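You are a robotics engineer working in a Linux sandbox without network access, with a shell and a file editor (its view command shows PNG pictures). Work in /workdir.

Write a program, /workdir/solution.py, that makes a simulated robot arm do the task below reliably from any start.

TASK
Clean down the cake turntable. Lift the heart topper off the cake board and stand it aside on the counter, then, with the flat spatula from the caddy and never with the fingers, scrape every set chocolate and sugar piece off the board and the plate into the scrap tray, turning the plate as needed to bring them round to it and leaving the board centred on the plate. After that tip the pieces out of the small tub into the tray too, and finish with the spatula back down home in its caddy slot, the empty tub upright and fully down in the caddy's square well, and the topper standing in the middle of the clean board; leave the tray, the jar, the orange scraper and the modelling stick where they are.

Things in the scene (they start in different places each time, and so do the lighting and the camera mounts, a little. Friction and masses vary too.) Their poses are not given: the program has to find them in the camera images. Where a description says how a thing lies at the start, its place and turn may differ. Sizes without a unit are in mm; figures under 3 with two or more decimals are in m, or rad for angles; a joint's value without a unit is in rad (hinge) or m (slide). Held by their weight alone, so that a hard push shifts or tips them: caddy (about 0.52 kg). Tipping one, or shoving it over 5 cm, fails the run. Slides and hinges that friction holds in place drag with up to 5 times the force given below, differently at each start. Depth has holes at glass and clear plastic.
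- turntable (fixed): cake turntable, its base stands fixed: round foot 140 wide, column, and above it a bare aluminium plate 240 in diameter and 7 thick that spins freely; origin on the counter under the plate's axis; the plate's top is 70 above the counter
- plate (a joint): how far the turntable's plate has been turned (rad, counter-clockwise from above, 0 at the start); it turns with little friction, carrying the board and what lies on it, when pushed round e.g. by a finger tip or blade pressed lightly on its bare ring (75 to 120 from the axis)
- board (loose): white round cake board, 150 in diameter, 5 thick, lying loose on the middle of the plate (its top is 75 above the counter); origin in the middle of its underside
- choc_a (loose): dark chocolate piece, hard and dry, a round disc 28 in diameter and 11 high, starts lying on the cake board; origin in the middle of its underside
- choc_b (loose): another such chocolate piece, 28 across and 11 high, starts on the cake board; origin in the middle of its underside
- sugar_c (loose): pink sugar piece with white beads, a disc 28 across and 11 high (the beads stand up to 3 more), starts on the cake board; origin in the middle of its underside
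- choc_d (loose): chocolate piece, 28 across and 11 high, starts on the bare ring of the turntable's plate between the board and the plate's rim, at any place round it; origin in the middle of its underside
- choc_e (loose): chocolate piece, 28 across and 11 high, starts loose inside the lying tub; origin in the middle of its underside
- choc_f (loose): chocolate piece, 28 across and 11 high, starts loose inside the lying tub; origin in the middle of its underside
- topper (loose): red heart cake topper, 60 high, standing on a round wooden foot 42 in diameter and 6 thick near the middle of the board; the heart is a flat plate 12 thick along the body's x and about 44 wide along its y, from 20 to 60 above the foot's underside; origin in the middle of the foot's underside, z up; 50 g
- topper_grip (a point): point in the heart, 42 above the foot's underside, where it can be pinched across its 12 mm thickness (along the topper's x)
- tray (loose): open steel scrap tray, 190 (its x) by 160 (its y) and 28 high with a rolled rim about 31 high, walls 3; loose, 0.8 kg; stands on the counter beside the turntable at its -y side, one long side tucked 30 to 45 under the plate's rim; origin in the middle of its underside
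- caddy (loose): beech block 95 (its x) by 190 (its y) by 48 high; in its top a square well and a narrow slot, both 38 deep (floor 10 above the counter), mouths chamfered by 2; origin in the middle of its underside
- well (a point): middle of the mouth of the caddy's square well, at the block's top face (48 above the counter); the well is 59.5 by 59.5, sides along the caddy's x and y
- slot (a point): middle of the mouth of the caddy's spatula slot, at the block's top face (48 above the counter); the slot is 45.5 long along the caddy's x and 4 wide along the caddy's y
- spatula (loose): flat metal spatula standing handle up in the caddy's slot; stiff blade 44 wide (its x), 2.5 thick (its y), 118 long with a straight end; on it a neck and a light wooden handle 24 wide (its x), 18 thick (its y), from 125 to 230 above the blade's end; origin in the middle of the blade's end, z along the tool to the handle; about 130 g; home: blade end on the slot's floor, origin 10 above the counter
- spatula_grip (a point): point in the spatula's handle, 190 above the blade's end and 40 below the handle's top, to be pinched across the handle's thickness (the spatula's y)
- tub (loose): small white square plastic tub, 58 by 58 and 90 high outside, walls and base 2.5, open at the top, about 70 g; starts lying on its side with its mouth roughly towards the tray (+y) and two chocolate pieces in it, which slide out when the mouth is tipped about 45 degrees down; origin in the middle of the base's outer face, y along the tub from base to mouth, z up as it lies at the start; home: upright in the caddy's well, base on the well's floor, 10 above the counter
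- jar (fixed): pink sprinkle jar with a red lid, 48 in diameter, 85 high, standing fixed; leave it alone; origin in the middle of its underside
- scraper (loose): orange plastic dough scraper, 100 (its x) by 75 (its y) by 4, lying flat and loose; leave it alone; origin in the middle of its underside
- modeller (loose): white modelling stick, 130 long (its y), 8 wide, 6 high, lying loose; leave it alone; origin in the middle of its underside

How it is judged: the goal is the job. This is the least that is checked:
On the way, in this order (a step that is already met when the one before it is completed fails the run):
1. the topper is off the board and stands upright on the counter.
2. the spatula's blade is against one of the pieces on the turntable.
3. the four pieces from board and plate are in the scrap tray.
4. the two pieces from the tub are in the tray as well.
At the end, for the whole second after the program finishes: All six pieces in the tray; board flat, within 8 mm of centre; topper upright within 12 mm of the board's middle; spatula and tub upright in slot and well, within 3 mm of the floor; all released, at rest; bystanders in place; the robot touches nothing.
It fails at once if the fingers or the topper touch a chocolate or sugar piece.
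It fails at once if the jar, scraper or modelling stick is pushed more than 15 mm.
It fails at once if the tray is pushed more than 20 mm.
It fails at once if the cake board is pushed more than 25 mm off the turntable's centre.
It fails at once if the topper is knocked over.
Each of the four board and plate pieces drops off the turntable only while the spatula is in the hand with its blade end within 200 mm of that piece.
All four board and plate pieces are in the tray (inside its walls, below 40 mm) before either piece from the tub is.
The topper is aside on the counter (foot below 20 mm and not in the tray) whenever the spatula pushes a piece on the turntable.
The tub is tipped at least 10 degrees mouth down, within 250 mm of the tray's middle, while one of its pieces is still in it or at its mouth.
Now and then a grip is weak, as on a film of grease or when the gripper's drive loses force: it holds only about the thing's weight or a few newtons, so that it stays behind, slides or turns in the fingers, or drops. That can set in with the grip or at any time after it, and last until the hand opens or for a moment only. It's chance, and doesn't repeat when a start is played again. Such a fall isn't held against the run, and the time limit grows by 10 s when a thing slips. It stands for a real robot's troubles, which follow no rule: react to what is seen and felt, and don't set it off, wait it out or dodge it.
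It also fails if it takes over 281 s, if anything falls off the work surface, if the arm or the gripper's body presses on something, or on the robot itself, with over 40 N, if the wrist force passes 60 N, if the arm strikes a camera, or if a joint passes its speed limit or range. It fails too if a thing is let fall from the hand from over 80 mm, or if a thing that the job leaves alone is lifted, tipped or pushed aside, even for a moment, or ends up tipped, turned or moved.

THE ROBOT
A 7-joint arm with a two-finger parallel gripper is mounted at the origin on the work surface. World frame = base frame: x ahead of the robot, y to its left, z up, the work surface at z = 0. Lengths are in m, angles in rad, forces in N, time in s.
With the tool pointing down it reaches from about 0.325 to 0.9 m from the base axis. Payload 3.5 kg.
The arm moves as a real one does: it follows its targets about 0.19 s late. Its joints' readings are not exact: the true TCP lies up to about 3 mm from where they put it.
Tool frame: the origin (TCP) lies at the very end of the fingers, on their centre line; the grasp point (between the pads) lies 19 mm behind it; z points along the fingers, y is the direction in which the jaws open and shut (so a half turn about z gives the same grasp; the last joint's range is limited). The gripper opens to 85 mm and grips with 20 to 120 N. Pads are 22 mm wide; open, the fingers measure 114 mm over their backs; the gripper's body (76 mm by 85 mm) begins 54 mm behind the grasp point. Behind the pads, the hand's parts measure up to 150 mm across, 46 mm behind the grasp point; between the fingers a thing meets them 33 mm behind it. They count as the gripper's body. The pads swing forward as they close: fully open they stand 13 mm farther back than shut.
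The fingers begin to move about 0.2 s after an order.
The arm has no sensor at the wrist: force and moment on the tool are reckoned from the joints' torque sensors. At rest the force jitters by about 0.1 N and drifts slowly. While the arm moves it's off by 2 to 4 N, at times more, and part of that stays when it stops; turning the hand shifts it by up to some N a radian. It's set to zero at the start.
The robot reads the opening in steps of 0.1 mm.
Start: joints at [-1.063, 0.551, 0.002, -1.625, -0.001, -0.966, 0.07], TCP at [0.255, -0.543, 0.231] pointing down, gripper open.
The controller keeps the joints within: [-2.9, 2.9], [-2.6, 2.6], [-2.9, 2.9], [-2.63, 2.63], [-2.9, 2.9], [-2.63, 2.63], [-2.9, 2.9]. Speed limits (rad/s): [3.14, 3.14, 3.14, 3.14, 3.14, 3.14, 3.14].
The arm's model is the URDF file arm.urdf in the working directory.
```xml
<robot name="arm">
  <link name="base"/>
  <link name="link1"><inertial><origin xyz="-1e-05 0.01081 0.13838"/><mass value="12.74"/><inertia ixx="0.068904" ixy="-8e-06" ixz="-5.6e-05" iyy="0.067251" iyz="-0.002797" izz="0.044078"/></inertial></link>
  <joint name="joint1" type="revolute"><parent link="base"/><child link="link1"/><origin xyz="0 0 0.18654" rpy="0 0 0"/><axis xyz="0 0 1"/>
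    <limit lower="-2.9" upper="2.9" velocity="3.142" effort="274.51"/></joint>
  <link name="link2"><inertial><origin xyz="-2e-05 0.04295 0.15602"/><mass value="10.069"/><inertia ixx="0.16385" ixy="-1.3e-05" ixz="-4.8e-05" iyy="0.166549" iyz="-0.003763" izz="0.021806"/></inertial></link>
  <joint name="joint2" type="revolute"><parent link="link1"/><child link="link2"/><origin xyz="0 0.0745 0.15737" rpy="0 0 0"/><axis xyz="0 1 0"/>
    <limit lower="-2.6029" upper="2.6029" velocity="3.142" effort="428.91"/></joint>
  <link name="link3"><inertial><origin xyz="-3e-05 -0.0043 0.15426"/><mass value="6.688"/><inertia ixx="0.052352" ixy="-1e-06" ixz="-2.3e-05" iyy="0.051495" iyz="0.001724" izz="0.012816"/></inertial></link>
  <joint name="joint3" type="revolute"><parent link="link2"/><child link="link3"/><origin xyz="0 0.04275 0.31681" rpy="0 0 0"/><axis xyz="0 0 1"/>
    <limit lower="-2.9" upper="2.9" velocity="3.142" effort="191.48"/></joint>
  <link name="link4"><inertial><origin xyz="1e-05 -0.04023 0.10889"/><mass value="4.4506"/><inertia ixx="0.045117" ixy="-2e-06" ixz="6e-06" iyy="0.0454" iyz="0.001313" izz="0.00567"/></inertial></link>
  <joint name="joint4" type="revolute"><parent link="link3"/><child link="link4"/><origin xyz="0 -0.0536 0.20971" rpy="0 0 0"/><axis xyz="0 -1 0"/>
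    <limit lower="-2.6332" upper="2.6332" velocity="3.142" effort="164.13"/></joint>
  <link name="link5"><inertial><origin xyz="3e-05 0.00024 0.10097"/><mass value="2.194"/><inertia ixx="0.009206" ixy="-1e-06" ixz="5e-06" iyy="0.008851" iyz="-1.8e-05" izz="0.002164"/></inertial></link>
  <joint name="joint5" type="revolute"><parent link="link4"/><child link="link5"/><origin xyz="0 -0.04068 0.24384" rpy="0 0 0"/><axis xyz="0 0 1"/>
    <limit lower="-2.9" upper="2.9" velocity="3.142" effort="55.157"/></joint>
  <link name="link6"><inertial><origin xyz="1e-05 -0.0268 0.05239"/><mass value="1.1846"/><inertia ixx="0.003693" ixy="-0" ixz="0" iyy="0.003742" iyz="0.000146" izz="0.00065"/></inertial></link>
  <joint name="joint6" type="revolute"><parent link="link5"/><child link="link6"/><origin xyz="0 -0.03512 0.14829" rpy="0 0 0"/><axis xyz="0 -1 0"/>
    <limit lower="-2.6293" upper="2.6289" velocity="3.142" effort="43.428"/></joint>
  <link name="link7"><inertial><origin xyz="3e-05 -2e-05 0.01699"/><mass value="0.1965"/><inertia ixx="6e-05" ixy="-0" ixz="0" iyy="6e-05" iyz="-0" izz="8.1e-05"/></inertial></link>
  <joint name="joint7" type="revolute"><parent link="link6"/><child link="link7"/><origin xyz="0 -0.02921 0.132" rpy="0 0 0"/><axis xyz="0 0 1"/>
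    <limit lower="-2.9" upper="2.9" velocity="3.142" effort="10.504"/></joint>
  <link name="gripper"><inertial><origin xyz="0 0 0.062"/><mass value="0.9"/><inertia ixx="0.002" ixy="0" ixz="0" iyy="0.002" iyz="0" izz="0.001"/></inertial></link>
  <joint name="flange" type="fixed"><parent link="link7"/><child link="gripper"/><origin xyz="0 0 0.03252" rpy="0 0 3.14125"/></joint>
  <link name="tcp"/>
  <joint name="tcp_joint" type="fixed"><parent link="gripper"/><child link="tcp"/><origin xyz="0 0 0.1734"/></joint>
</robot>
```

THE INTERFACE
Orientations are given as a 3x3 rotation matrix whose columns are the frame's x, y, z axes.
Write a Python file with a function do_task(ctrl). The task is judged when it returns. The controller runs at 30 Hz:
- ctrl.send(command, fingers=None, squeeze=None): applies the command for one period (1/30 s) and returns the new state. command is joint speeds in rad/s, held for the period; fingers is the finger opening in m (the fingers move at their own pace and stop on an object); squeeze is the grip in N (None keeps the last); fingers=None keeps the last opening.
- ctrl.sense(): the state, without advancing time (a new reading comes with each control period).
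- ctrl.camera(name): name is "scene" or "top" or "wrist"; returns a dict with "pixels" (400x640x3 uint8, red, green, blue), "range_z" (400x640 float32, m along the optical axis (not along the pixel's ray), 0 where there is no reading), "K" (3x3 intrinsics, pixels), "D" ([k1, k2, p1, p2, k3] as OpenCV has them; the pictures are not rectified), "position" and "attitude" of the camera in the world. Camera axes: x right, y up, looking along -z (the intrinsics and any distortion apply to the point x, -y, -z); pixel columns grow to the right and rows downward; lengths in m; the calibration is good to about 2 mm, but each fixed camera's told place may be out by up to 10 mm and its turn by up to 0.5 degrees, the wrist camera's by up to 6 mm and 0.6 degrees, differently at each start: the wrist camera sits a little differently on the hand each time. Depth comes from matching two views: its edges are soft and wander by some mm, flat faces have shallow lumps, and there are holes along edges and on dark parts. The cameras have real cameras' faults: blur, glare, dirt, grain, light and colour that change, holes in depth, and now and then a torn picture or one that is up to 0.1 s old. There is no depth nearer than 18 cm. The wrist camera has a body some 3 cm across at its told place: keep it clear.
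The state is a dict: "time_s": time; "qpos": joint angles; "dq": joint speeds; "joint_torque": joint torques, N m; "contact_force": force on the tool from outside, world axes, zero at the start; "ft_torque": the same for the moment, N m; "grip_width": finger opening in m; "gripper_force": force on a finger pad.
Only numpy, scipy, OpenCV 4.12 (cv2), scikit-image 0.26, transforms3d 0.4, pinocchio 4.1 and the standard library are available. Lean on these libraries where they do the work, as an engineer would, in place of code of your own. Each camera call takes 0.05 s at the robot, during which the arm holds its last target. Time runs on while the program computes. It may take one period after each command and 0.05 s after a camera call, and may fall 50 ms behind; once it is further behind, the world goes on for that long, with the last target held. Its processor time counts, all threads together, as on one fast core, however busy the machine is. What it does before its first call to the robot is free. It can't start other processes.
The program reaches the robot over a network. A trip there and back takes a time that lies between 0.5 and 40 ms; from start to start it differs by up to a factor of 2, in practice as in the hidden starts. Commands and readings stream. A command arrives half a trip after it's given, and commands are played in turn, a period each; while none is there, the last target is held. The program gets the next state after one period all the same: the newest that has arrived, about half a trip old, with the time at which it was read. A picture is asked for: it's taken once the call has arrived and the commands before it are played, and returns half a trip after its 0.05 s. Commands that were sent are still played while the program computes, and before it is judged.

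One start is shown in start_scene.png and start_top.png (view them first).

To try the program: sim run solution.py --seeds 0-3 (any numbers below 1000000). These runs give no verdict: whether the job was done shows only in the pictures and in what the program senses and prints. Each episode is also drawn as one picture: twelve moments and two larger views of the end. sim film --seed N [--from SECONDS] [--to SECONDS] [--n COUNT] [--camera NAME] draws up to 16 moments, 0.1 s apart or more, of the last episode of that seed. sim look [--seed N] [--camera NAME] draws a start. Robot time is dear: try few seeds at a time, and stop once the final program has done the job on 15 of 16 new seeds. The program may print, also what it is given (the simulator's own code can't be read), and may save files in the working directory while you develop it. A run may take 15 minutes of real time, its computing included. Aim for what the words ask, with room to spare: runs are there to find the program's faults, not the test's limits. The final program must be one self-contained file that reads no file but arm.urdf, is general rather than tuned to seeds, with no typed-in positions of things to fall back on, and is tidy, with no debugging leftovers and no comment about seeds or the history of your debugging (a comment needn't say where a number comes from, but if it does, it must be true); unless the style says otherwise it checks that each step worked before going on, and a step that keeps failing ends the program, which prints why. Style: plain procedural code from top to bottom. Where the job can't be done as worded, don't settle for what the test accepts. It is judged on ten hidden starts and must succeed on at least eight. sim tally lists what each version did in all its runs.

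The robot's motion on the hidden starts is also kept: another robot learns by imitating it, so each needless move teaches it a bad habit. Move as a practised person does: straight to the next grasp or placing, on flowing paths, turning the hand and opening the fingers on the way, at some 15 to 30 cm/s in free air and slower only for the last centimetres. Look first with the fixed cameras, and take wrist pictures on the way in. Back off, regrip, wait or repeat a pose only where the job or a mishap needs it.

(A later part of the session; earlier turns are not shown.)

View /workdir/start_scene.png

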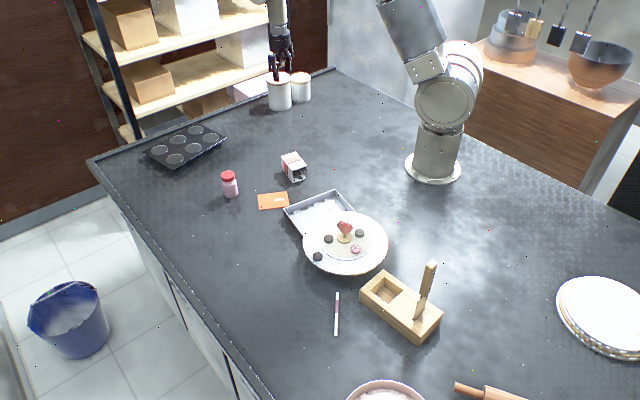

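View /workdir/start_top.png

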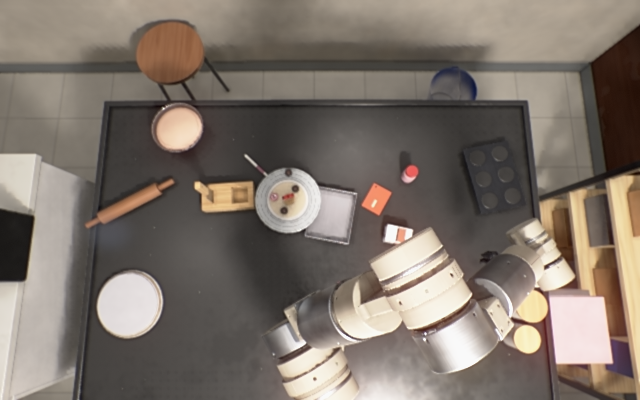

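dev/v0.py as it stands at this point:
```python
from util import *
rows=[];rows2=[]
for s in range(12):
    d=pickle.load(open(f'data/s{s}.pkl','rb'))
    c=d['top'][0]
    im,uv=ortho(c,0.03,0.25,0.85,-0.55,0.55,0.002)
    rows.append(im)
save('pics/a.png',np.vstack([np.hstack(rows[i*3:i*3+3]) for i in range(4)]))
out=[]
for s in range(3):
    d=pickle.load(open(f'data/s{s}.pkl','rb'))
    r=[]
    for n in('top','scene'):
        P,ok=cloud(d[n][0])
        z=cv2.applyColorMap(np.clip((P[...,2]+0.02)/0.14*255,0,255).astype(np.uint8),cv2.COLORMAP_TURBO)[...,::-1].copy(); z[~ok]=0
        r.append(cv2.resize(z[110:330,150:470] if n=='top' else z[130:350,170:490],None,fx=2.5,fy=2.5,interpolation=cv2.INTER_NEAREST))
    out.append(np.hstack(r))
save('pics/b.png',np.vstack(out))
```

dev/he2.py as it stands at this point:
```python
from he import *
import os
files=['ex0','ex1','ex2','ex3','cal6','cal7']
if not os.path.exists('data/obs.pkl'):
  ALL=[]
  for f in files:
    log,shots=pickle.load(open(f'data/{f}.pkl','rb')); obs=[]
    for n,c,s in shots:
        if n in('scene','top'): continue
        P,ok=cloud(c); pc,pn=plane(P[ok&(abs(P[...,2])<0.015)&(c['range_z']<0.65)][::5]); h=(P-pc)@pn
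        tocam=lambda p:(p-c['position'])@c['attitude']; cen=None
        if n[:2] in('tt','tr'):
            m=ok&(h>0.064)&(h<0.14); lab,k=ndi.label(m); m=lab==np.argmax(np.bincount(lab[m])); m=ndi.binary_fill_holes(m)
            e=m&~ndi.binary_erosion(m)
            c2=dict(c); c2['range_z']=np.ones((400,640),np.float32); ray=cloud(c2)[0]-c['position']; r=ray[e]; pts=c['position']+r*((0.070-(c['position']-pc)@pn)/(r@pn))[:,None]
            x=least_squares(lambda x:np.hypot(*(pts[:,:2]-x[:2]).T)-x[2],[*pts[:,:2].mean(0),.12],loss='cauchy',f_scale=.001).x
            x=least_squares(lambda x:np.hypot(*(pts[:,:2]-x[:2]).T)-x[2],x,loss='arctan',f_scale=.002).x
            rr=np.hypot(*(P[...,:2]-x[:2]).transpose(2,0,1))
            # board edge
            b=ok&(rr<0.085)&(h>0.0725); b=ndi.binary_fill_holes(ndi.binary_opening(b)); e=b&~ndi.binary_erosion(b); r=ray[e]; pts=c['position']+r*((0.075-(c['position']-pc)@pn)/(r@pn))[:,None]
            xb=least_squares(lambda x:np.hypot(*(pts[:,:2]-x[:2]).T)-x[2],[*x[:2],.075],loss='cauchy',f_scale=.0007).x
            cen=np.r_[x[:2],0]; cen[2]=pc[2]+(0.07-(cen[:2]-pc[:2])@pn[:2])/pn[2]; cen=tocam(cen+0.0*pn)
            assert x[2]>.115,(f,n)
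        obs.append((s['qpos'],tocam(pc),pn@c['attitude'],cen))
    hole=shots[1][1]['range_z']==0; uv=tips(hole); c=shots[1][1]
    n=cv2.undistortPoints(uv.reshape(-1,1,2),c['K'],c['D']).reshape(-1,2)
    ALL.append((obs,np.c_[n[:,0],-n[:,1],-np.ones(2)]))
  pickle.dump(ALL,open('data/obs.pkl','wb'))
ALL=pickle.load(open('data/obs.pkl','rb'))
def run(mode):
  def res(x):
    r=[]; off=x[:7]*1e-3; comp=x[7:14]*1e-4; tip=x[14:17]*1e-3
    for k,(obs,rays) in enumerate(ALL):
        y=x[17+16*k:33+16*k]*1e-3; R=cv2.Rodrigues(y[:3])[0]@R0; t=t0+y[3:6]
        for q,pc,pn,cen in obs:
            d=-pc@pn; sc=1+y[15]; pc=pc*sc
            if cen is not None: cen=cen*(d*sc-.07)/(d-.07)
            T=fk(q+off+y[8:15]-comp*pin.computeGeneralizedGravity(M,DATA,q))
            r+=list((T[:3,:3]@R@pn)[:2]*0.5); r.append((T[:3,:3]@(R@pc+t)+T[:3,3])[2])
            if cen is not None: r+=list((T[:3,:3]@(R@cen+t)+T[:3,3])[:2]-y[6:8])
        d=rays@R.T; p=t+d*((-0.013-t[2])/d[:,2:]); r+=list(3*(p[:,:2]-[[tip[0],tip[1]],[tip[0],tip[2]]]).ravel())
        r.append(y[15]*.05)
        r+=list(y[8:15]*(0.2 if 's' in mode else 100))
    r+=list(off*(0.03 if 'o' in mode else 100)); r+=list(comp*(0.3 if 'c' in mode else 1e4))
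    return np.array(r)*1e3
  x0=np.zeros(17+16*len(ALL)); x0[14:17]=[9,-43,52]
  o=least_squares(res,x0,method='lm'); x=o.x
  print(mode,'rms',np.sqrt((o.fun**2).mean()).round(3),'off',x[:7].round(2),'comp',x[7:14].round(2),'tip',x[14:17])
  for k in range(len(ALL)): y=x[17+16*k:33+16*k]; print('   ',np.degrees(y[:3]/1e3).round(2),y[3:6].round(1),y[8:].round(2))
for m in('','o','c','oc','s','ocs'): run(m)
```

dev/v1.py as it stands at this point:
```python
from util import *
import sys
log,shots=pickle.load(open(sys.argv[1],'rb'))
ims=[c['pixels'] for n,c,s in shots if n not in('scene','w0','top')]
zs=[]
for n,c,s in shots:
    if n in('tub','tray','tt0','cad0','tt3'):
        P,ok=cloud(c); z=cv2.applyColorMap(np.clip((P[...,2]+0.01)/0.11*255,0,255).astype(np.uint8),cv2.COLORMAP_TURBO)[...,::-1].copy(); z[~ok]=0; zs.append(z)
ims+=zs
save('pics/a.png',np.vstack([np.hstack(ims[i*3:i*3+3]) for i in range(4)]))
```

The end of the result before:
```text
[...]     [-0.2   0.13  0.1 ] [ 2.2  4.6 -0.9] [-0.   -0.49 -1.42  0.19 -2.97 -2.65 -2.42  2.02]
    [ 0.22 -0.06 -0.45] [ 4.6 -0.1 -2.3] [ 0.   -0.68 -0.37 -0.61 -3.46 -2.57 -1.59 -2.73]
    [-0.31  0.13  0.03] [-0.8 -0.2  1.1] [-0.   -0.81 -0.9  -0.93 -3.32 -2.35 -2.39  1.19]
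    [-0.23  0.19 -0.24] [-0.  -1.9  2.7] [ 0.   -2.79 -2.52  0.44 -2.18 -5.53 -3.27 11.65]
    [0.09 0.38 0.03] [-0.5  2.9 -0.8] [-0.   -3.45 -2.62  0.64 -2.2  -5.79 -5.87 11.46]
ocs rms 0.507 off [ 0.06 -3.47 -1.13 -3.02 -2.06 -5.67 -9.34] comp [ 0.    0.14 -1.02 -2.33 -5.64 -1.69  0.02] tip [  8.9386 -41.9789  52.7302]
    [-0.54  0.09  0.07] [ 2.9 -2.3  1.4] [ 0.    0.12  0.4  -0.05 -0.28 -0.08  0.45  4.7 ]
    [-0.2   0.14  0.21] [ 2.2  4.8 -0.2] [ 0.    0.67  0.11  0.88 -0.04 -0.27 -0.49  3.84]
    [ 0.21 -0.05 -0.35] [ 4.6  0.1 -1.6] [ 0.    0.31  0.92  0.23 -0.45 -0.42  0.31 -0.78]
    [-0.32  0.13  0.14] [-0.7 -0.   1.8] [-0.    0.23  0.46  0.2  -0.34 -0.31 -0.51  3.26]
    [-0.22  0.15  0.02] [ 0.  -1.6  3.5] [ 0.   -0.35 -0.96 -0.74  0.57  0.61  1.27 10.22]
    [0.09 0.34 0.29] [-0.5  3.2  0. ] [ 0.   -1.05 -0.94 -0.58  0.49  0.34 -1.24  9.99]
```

```bash
cd /workdir; mkdir -p parts; cat > parts/1_head.py <<'E'
"""Clean down the cake turntable.

The topper is stood aside, the pieces are scraped into the tray with the spatula, the tub is
emptied and stowed, and the topper goes back. The fixed cameras find things roughly, the wrist
camera's depth measures them on the way in, and every placing ends on a felt contact.

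Lengths are in m, angles in rad. A pose is a 4x4 matrix in the world frame, a place is
(x, y, yaw) on the counter, and a grasp is the pose of the tool in the held thing's frame.
"""
from types import SimpleNamespace

import cv2
import numpy as np
import pinocchio as pin
from scipy import ndimage
from scipy.optimize import least_squares

# The arm
MODEL = pin.buildModelFromUrdf("arm.urdf")
DATA = MODEL.createData()
TCP = MODEL.getFrameId("tcp")
DT = 1 / 30
START_TARGET = np.array([-1.063, 0.551, 0.002, -1.625, -0.001, -0.966, 0.07])
# True joint angle minus reading, fitted to wrist pictures of the turntable from many poses.
JOINT_OFFSET = np.array([0.0, -2.9, -2.5, 0.9, -2.3, -5.95, -9.4]) * 1e-3
JOINT_RANGE = np.array([2.8, 2.4, 2.8, 2.5, 2.8, 2.35, 2.83])
JOINT_SPEED = np.array([0.9, 0.9, 1.0, 1.1, 1.6, 1.6, 1.9])
JOINT_EASE = np.array([1.0, 1.0, 0.3, 1.0, 2.0, 2.0, 3.0])  # how readily each joint is used
LEAD = 0.08  # s by which the targets run ahead, to make up for part of the arm's lag
BLEND = np.hanning(15)[1:-1] / np.hanning(15).sum()  # rounds corners, starts and stops
FAST, MEDIUM, SLOW, CREEP = 0.28, 0.14, 0.06, 0.012  # m/s
TURN_SPEED = 1.5

# The hand, in the tool frame
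GRASP_POINT = 0.019
FULLY_OPEN = 0.085
CAMERA_PLACE = np.array([0.0672, 0.0119, -0.1423])
CAMERA_TURN = pin.exp3(pin.log3(np.array([[0.0002, 0.9642, 0.2652],
                                          [1.0, -0.0004, 0.0007],
                                          [0.0008, 0.2652, -0.9642]])))
# The corner of each open fingertip that is at the top right in a wrist picture.
TIP_CORNERS = np.array([[0.0092, -0.0417, -0.013], [0.0092, 0.0526, -0.013]])

# The things; an outline is (half size along x, half size along y, corner radius)
PLATE, PLATE_TOP, PLATE_RADIUS = (0.12, 0.12, 0.12), 0.070, 0.12
BOARD, BOARD_TOP, BOARD_RADIUS = (0.075, 0.075, 0.075), 0.075, 0.075
PIECE_RADIUS, PIECE_HEIGHT = 0.014, 0.011
TRAY, TRAY_TOP = (0.095, 0.08, 0.0), 0.031
CADDY, CADDY_TOP, CADDY_FLOOR = (0.0475, 0.095, 0.0), 0.048, 0.010
WELL = (0.03, 0.03, 0.0)
WELL_Y, SLOT_Y = -0.045, 0.055  # along the caddy, measured in wrist pictures
JAR, JAR_TOP = (0.024, 0.024, 0.024), 0.085
TUB, TUB_WIDTH, TUB_LENGTH = (0.029, 0.045, 0.0), 0.058, 0.090
HEART, TOPPER_HEIGHT, FOOT_RADIUS = (0.006, 0.022, 0.0), 0.060, 0.021
SPATULA_LENGTH, BLADE_HALF_WIDTH = 0.230, 0.022

arm = SimpleNamespace()  # the robot: targets, latest readings, what the hand holds
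world = SimpleNamespace()  # where things were last seen or put


# ---------------------------------------------------------------- geometry

def shift(x=0.0, y=0.0, z=0.0):
    pose = np.eye(4)
    pose[:3, 3] = x, y, z
    return pose


def turn(x=0.0, y=0.0, z=0.0):
    pose = np.eye(4)
    pose[:3, :3] = pin.exp3(np.array([x, y, z], float))
    return pose


def standing(xy, z, yaw):
    """Pose of an upright thing."""
    return shift(xy[0], xy[1], z) @ turn(z=yaw)


def hand_down(xy, z, yaw):
    """Pose of the tool pointing down, with the camera on the side that yaw points to."""
    return standing(xy, z, yaw) @ turn(x=np.pi)


def raised(pose, height):
    return shift(z=height) @ pose


def apply(pose, points):
    return points @ pose[:3, :3].T + pose[:3, 3]


def heading(angle):
    return np.array([np.cos(angle), np.sin(angle)])


def bearing(vector):
    return np.arctan2(vector[1], vector[0])


def wrap(angle, period=2 * np.pi):
    return (angle + period / 2) % period - period / 2


def local(points, place):
    """The x and y of points in the frame of a place."""
    dx, dy = points[..., 0] - place[0], points[..., 1] - place[1]
    c, s = float(np.cos(place[2])), float(np.sin(place[2]))
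    return c * dx + s * dy, c * dy - s * dx


def outside(points, place, outline):
    """Signed distance of points from an outline, seen from above."""
    x, y = local(points, place)
    x, y = abs(x) - outline[0] + outline[2], abs(y) - outline[1] + outline[2]
    return (np.hypot(np.maximum(x, 0), np.maximum(y, 0)) + np.minimum(np.maximum(x, y), 0)
            - outline[2])


def tool_pose(q):
    pin.framesForwardKinematics(MODEL, DATA, q)
    return DATA.oMf[TCP].homogeneous.copy()

E
cat > parts/3_see.py <<'E'

# ---------------------------------------------------------------- pictures

def pixel_rays(picture, pixels):
    """Rays of unit depth through pixels, in the camera's frame."""
    flat = cv2.undistortPoints(np.asarray(pixels, np.float32).reshape(-1, 1, 2),
                               picture["K"], picture["D"]).reshape(-1, 2)
    return np.c_[flat[:, 0], -flat[:, 1], -np.ones(len(flat), np.float32)]


def camera_points(name, picture):
    """The depth picture as points in the camera's frame."""
    depth = picture["range_z"]
    if name not in arm.rays:
        rows, columns = np.indices(depth.shape)
        arm.rays[name] = pixel_rays(picture, np.dstack([columns, rows])).reshape(*depth.shape, 3)
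    return arm.rays[name] * depth[..., None]


def counter_plane(points, band):
    """Slopes along x and y, and height at the origin, of the counter among world points."""
    points = points[(abs(points[:, 2]) < band) & (np.hypot(*points[:, :2].T) < 1.0)]
    if len(points) < 200:
        raise RuntimeError("too little of the counter is in view")
    terms = np.c_[points[:, :2], np.ones(len(points))].astype(float)
    keep = abs(points[:, 2] - np.median(points[:, 2])) < band / 2
    for _ in range(4):
        plane = np.linalg.lstsq(terms[keep], points[keep, 2], rcond=None)[0]
        error = abs(points[:, 2] - terms @ plane)
        keep = error < 3 * np.median(error[keep])
    return plane


def told_pose(picture):
    pose = shift(*picture["position"])
    pose[:3, :3] = picture["attitude"]
    return pose


def make_view(picture, points, camera):
    """World points of a picture (NaN where there is no depth) with its colours and camera."""
    points = apply(camera.astype(np.float32), points)
    points[picture["range_z"] == 0] = np.nan
    return SimpleNamespace(points=points, z=points[..., 2], colours=picture["pixels"],
                           camera=camera, K=picture["K"], D=picture["D"])


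def sparse(picture, points):
    return points[::5, ::5][picture["range_z"][::5, ::5] > 0]


def fixed_view(name):
    """A fixed camera's view, levelled on the counter and shifted to agree with the wrist's."""
    picture = arm.ctrl.camera(name)
    points, camera = camera_points(name, picture), told_pose(picture)
    a, b, c = counter_plane(apply(camera, sparse(picture, points)), 0.04)
    camera[2, 3] -= a * camera[0, 3] + b * camera[1, 3] + c
    camera[:3, :3] = turn(x=-b, y=a)[:3, :3] @ camera[:3, :3]
    camera[:2, 3] += world.camera_shift.get(name, 0.0)
    return make_view(picture, points, camera)


def true_tool_pose(picture):
    """Where the tool really was when a wrist picture was taken."""
    mount = shift(*CAMERA_PLACE)
    mount[:3, :3] = CAMERA_TURN
    reading = arm.state["qpos"]
    correction = np.linalg.inv(tool_pose(reading)) @ tool_pose(reading + JOINT_OFFSET)
    return told_pose(picture) @ np.linalg.inv(mount) @ correction


def wrist_view():
    """The wrist camera's view, its depth scaled and levelled to put the counter at z = 0."""
    picture = arm.ctrl.camera("wrist")
    points, tool = camera_points("wrist", picture), true_tool_pose(picture)
    camera = tool @ arm.mount
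    a, b, c = counter_plane(apply(camera, sparse(picture, points)), 0.012)
    scale = camera[2, 3] / (camera[2, 3] - a * camera[0, 3] - b * camera[1, 3] - c)
    view = make_view(picture, points * np.float32(scale), camera)
    view.z -= a * (view.points[..., 0] - camera[0, 3]) + b * (view.points[..., 1] - camera[1, 3])
    view.tool = tool
    return view


def fingertip_pixels(pictures):
    """The fingertips are too near to have depth: find the top right corners of their holes."""
    hole = np.all([picture["range_z"] == 0 for picture in pictures], axis=0)
    hole = cv2.morphologyEx(hole.astype(np.uint8), cv2.MORPH_OPEN, np.ones((3, 3), np.uint8))
    seen = (TIP_CORNERS - CAMERA_PLACE) @ CAMERA_TURN * [1, -1, -1]
    expected = cv2.projectPoints(seen, np.zeros(3), np.zeros(3), pictures[0]["K"],
                                 pictures[0]["D"])[0].reshape(2, 2).astype(int)
    corners = []
    for u, v in expected:
        tops = v + 30 - np.argmin(hole[v + 30:v - 40:-1, u - 75:u - 30], axis=0)
        top = int(np.percentile(tops, 70)) + 1
        rights = u - 30 + np.argmin(hole[top + 2:top + 8, u - 30:u + 40], axis=1)
        rights = rights[abs(rights - np.median(rights)) <= 2]
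        corners.append((rights.mean() - 0.5, top - 0.5))
    return corners


def calibrate_wrist_camera(pictures):
    """How the camera sits on the hand, from the counter's tilt and the open fingertips."""
    picture = pictures[0]
    points = apply(told_pose(picture), sparse(picture, camera_points("wrist", picture)))
    a, b, _ = counter_plane(points, 0.015)
    up_in_camera = np.array([-a, -b, 1.0]) @ picture["attitude"]
    tool_turn = true_tool_pose(picture)[:3, :3]
    rays = pixel_rays(picture, fingertip_pixels(pictures))

    def mount(x):
        pose = shift(*(CAMERA_PLACE + x[3:]))
        pose[:3, :3] = pin.exp3(x[:3]) @ CAMERA_TURN
        return pose

    def errors(x):
        tips = apply(np.linalg.inv(mount(x)), TIP_CORNERS)
        tilt = (tool_turn @ mount(x)[:3, :3] @ up_in_camera)[:2]
        return np.r_[tilt, (tips[:, :2] / -tips[:, 2:] - rays[:, :2]).ravel(), 0.1 * x[2]]

    x = least_squares(errors, np.zeros(6), method="lm").x
    arm.mount = mount(x)
    return abs(x[:3]).max() < 0.02 and abs(x[3:]).max() < 0.009


# ---------------------------------------------------------------- finding shapes

def height_map(view, centre, reach, cell, ceiling=0.27):
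    """Highest point in each cell of a square round centre (NaN where unseen), and the cells' xy."""
    n = int(2 * reach / cell)
    corner = np.asarray(centre[:2]) - reach
    points = view.points[view.z < ceiling]
    i, j = np.floor((points[:, :2] - corner) / cell).astype(int).T
    inside = (i >= 0) & (i < n) & (j >= 0) & (j < n)
    heights = np.full(n * n, -1.0, np.float32)
    np.maximum.at(heights, (i * n + j)[inside], points[inside, 2])
    heights = heights.reshape(n, n)
    heights = np.where(heights > -1, heights, cv2.dilate(heights, np.ones((2, 2), np.uint8)))
    heights[heights == -1] = np.nan
    return heights, corner + (np.indices((n, n)).transpose(1, 2, 0) + 0.5) * cell


def best_match(on, cells, outline, allowed=True, rim=False):
    """Place at which an outline (filled, or its rim) best fits the cells that are on; and score."""
    cell = cells[1, 0, 0] - cells[0, 0, 0]
    n = int((np.hypot(*outline[:2]) + 0.016) / cell)
    patch = np.mgrid[-n:n + 1, -n:n + 1].transpose(1, 2, 0) * cell
    best = (None, -np.inf)
    for yaw in [0.0] if outline[2] else np.arange(0, np.pi, np.pi / 18):
        distance = outside(patch, (0, 0, yaw), outline)
        inner = abs(distance) < 0.005 if rim else distance < 0
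        band = (distance > 0.005) & (distance < 0.016)
        if rim:
            band |= (distance < -0.008) & (distance > -0.02)
        kernel = (inner / inner.sum() - band / band.sum()).astype(np.float32)
        score = cv2.filter2D(on.astype(np.float32), -1, kernel, borderType=cv2.BORDER_CONSTANT)
        score = np.where(allowed, score, -np.inf)
        at = np.unravel_index(score.argmax(), score.shape)
        if score[at] > best[1]:
            best = (np.r_[cells[at], yaw], score[at])
    return best


def fit_outline(points, place, outline):
    """Refine a place to put points on the outline; also the share of the points that agree."""
    x = np.r_[place, 0.0]
    for tolerance in (0.004, 0.001):
        x = least_squares(lambda x: np.r_[outside(points, x, outline) + x[3],
                                          0.5 * (x[3] - 0.001), 1e-3 * (x[2] - place[2])],
                          x, loss="cauchy", f_scale=tolerance, x_scale=[1, 1, 15, 1],
                          max_nfev=12).x
    return x[:3], np.mean(abs(outside(points, x, outline) + x[3]) < 0.002)


def face_edge(view, place, outline, low, high):
    """Points on the edge of the face between two heights that lies roughly at place."""
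    face = (view.z > low) & (view.z < high)
    face[face] = outside(view.points[face], place, outline) < 0.015
    contours = cv2.findContours(cv2.morphologyEx(face.astype(np.uint8), cv2.MORPH_CLOSE,
                                                 np.ones((3, 3), np.uint8)),
                                cv2.RETR_EXTERNAL, cv2.CHAIN_APPROX_NONE)[0]
    pixels = np.vstack([np.zeros((0, 2), int)] + [c[:, 0] for c in contours if len(c) > 40])
    points = view.points[pixels[:, 1], pixels[:, 0]].astype(float)
    return points[abs(outside(points, place, outline)) < 0.012]


def measure(view, guess, outline, top, band=0.004, reach=0.03):
    """Place of a flat top face that lies within reach of a guess, or None if it isn't there."""
    heights, cells = height_map(view, guess, np.hypot(*outline[:2]) + reach + 0.02, 0.004)
    near = np.hypot(*local(cells, guess)) < reach
    place, score = best_match(abs(heights - top) < band, cells, outline, near)
    edge = face_edge(view, place, outline, top - band, top + band)
    if score < 0.25 or len(edge) < 60:
        return None
    place, agreement = fit_outline(edge, place, outline)
    return place if agreement > 0.45 else None

E
cat > dev/t1.py <<'E'
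import sys,pickle,time
src=open('parts/1_head.py').read()+open('parts/3_see.py').read(); exec(src)
np.set_printoptions(precision=4,suppress=True,linewidth=200)
class C:
    def camera(s,n): return s.p
arm.ctrl=C(); arm.rays={}; world.camera_shift={}
for s in range(12):
    d=pickle.load(open(f'data/s{s}.pkl','rb')); arm.state=d['s']; ok=calibrate_wrist_camera(d['wrist'])
    print(s,ok,np.degrees(pin.log3(arm.mount[:3,:3]@CAMERA_TURN.T)).round(2),((arm.mount[:3,3]-CAMERA_PLACE)*1e3).round(1))
for f in ['ex0','ex1','ex2','ex3','cal6','cal7']:
    log,shots=pickle.load(open(f'data/{f}.pkl','rb')); S={n:(c,s) for n,c,s in shots}
    arm.state=S['w0'][1]; calibrate_wrist_camera([S['w0'][0]]); arm.ctrl.p=S['scene'][0]; v=fixed_view('scene')
    H,cells=height_map(v,(0.5,0),0.65,0.005)
    tt=best_match(abs(H-.075)<.015,cells,PLATE)[0]; cad=best_match(abs(H-.048)<.012,cells,CADDY)[0]; tub=best_match(abs(H-.058)<.01,cells,TUB)[0]
    for n,(c,s) in S.items():
        if n in('scene','top','w0'): continue
        arm.ctrl.p=c; arm.state=s; t=time.time(); v=wrist_view(); t1=time.time()
        if n[:2]=='tt' or n=='tray':
            p=measure(v,tt,PLATE,.0725,.007); b=measure(v,tt,BOARD,.0805,.008); print(f,n,p if p is None else p[:2]*1e3,b if b is None else (b-p)[:2]*1e3,round(t1-t,3),round(time.time()-t1,3))
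        if n=='tub': print(f,n,measure(v,tub,TUB,.058))
        if n=='cad0':
            p=measure(v,cad,CADDY,.048); p[2]=wrap(p[2],np.pi); x,y=local(v.points,p)
            fl=(v.z>.006)&(v.z<.043)&(abs(x)<.04)&(abs(y+.045)<.04); bl=(v.z>.055)&(v.z<.075)&(abs(x)<.03)&(abs(y)<.09);hd=(v.z>.15)&(v.z<.23)&(abs(x)<.03)&(abs(y)<.09)
            top=(v.z>.236)&(abs(x)<.03)&(abs(y)<.09)
            print(f,n,p,'well',np.percentile(x[fl],[1,99])*1e3,np.percentile(y[fl],[1,99])*1e3,'blade',np.percentile(x[bl],[2,98])*1e3,np.median(y[bl])*1e3,'handle',np.median(y[hd])*1e3,np.percentile(y[top],[2,98])*1e3,np.percentile(x[top],[2,98])*1e3,np.median(v.z[top]))
E
python3 dev/t1.py
```

```text
0 True [-0.54  0.1   0.05] [ 2.8 -2.4  2.2]
1 True [-0.19  0.14  0.23] [2.3 4.9 0.2]
2 True [ 0.21 -0.02 -0.35] [ 4.7  0.2 -1.3]
3 True [-0.32  0.15  0.15] [-0.7  0.1  2.3]
4 True [-0.17  0.16  0.23] [-1.5  0.5 -4.9]
5 True [-0.01 -0.03 -0.21] [-4.4 -0.9 -2.5]
6 True [-0.24  0.16 -0.06] [-0.3 -1.7  4.5]
7 True [0.05 0.35 0.32] [-0.4  3.2  0.4]
8 True [ 0.24  0.08 -0.32] [1.2 3.2 1. ]
9 True [ 0.05 -0.38 -0.18] [ 0.7 -1.8  2.4]
10 True [-0.35 -0.01  0.17] [ 3.7  4.2 -3.7]
11 True [ 0.43  0.09 -0.01] [ 4.5  0.  -2.1]
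ex0 tub [ 0.5832 -0.3604  2.9666]
ex0 tray [578.6354  -4.6326] [0.3452 0.5299] 0.007 0.032
ex0 tt0 [579.2989  -4.9856] [0.4457 0.0098] 0.009 0.032
ex0 tt1 [578.7172  -5.17  ] [0.7355 0.5553] 0.007 0.032
ex0 tt2 [579.2466  -4.688 ] [ 1.0498 -0.6053] 0.008 0.033
ex0 tt3 [578.613   -4.2222] [ 0.403  -1.2255] 0.007 0.03
ex0 cad0 [ 0.5794  0.3276 -0.0936] well [-31.095   29.2362] [-77.2488 -15.7722] blade [-26.7316  20.534 ] 54.29412590042071 handle 49.48464647156777 [49.7365 66.1085] [-9.5079 10.818 ] 0.23998912
ex1 tub [ 0.5672 -0.4269  2.5838]
ex1 tray [599.3772 -66.5727] [-0.7487  0.1043] 0.008 0.027
ex1 tt0 [599.417  -67.2597] [-0.8597  0.3585] 0.007 0.028
ex1 tt1 [598.6486 -67.2215] [-0.4872  0.863 ] 0.007 0.027
ex1 tt2 [599.5518 -66.6954] [-0.4952 -0.2572] 0.007 0.03
ex1 tt3 [599.1289 -66.8219] [-1.0503 -0.2096] 0.007 0.026
ex1 cad0 [ 0.4812  0.2741 -0.3239] well [-30.814  28.449] [-76.1739 -14.6771] blade [-28.7744  22.1499] 54.95518752794909 handle 50.312478092479274 [50.133  66.5245] [-9.2402 11.7552] 0.2403994
ex2 tub [ 0.4382 -0.3083  0.0607]
ex2 tray [573.8311  13.0383] [-1.9468 -1.3173] 0.007 0.027
ex2 tt0 [574.1636  12.6193] [-1.9016 -1.9527] 0.007 0.028
ex2 tt1 [573.5005  13.0745] [-1.9288 -1.2819] 0.007 0.029
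ex2 tt2 [574.4474  13.1928] [-1.0161 -2.2452] 0.007 0.029
ex2 tt3 [573.88    13.1561] [-1.6216 -2.2869] 0.007 0.026
ex2 cad0 [ 0.3713  0.288  -0.1489] well [-31.1919  29.4914] [-76.0274 -15.3445] blade [-25.6546  22.2613] 55.386928350265954 handle 50.64505543992856 [50.754  66.9684] [-10.0657  11.4659] 0.24017462
ex3 tub [ 0.4083 -0.4558  1.5735]
ex3 tray [511.9741  47.7059] [-1.9336  0.7661] 0.006 0.027
ex3 tt0 [511.5352  47.3149] [-1.7982  0.6863] 0.006 0.028
ex3 tt1 [511.222  47.688] [-1.6274  1.3717] 0.007 0.027
ex3 tt2 [512.1941  47.5703] [-1.5009  0.3412] 0.008 0.029
ex3 tt3 [511.6514  47.4243] [-2.3616  0.2372] 0.007 0.027
ex3 cad0 [ 0.5105  0.3441 -0.2507] well [-30.5442  29.6095] [-76.2188 -14.1437] blade [-28.3619  21.6877] 54.64496764698044 handle 50.76115625820679 [51.0477 66.9572] [-8.9775 11.937 ] 0.24019282
cal6 tt [587.5739 -28.2841] [-0.9301  0.1633] 0.007 0.026
cal6 tt0 [587.5122 -28.3507] [-1.7376  1.3558] 0.007 0.025
cal6 tt1 [587.7526 -28.0799] [-0.1371  0.4219] 0.007 0.027
cal6 tt3 [587.6209 -28.8534] [-0.2956  0.519 ] 0.006 0.025
cal6 tt5 [588.8689 -27.7429] [-0.6845  1.3677] 0.007 0.025
cal6 tt6 [587.898  -27.8154] [-1.2959  1.1295] 0.006 0.026
cal6 tt7 [587.8404 -27.6222] [-1.5828  2.3848] 0.006 0.025
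cal6 tt8 [587.9598 -27.8109] [-0.4056  2.1162] 0.006 0.026
cal6 tt9 [587.4479 -27.7697] [-0.2765  1.4656] 0.006 0.025
cal6 tt10 [587.6143 -29.07  ] [-1.3906  0.2088] 0.006 0.026
cal6 tt11 [587.7933 -29.3327] [-1.4328 -1.0506] 0.006 0.025
cal6 tt12 [587.4508 -28.7712] [-1.5    -1.2041] 0.006 0.025
cal6 tt13 [587.1298 -29.2744] [-0.8426 -2.7721] 0.006 0.025
cal6 tt14 [587.3968 -27.9355] [-1.4838 -1.6885] 0.006 0.026
cal6 tt15 [587.8475 -27.4011] [-1.347   0.1247] 0.006 0.025
cal6 tt16 [587.7495 -27.754 ] [-2.302   0.9721] 0.007 0.026
cal6 tt17 [588.8916 -27.5343] [-0.631   1.2993] 0.007 0.026
cal6 tt18 [587.2955 -28.2757] [-1.0255  0.2278] 0.007 0.026
cal7 tt [622.0214 -45.3177] [0.9949 0.3183] 0.007 0.026
cal7 tt0 [621.636  -45.2183] [0.9429 1.2846] 0.006 0.026
cal7 tt1 [622.0072 -44.9544] [ 2.0271 -0.3791] 0.006 0.025
cal7 tt3 [621.2953 -45.6653] [2.7473 0.3248] 0.006 0.025
cal7 tt5 [622.4937 -44.876 ] [3.1598 1.3032] 0.006 0.024
cal7 tt6 [622.1794 -45.2105] [1.0134 1.5578] 0.006 0.026
cal7 tt7 [622.1271 -45.1725] [0.9365 3.4838] 0.006 0.023
cal7 tt8 [622.3474 -45.069 ] [2.4592 2.7734] 0.006 0.026
cal7 tt9 [622.0783 -45.4067] [2.0291 1.8219] 0.006 0.025
cal7 tt10 [621.7367 -45.9375] [ 1.0556 -0.0373] 0.006 0.026
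cal7 tt11 [622.01   -45.9681] [ 1.2478 -1.5624] 0.006 0.026
cal7 tt12 [621.4649 -44.8602] [ 1.3607 -1.4555] 0.006 0.025
cal7 tt13 [621.7032 -45.5273] [ 0.5979 -3.0819] 0.006 0.026
cal7 tt14 [621.4851 -44.9054] [ 1.5975 -1.3243] 0.006 0.027
cal7 tt15 [621.916  -44.5556] [ 1.2455 -0.0711] 0.007 0.026
cal7 tt16 [622.0171 -45.6917] [-0.2994  1.537 ] 0.006 0.026
cal7 tt17 [623.0477 -44.3531] [2.2266 0.7599] 0.006 0.025
cal7 tt18 [621.1062 -44.7381] [1.8815 0.1191] 0.007 0.026
```

```bash
cd /workdir; cat > dev/t2.py <<'E'
import sys,pickle,time
src=open('parts/1_head.py').read()+open('parts/3_see.py').read(); exec(src)
class C:
    def camera(s,n): return s.p
arm.ctrl=C(); arm.rays={}; world.camera_shift={}
out=[]
for f,g in [('ex1',(.4812,.2741,0)),('ex2',(.3713,.288,0)),('ex3',(.5105,.3441,0))]:
    log,shots=pickle.load(open(f'data/{f}.pkl','rb')); S={n:(c,s) for n,c,s in shots}
    arm.state=S['w0'][1]; calibrate_wrist_camera([S['w0'][0]]); arm.ctrl.p,arm.state=S['cad0']; v=wrist_view()
    p=measure(v,g,CADDY,.048); p[2]=wrap(p[2],np.pi)
    X,Y=np.meshgrid(np.arange(.055,-.055,-.0002),np.arange(.105,-.105,-.0002),indexing='ij')
    P=apply(np.linalg.inv(v.camera)@standing(p,.048,p[2]),np.dstack([X,Y,0*X]).reshape(-1,3))*[1,-1,-1]
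    uv=cv2.projectPoints(P,np.zeros(3),np.zeros(3),v.K,v.D)[0].reshape(*X.shape,2).astype(np.float32)
    im=cv2.remap(v.colours,uv[...,0],uv[...,1],cv2.INTER_CUBIC)
    px=lambda x,y:(int((.105-y)/.0002),int((.055-x)/.0002))
    for (cx,cy,hx,hy) in((0,0,.0475,.095),(0,-.045,.03175,.03175),(0,.055,.02475,.004)): cv2.rectangle(im,px(cx+hx,cy+hy),px(cx-hx,cy-hy),(0,0,255))
    out.append(im)
cv2.imwrite('pics/a.png',np.vstack(out)[...,::-1])
E
python3 dev/t2.py
```

View /workdir/pics/a.png

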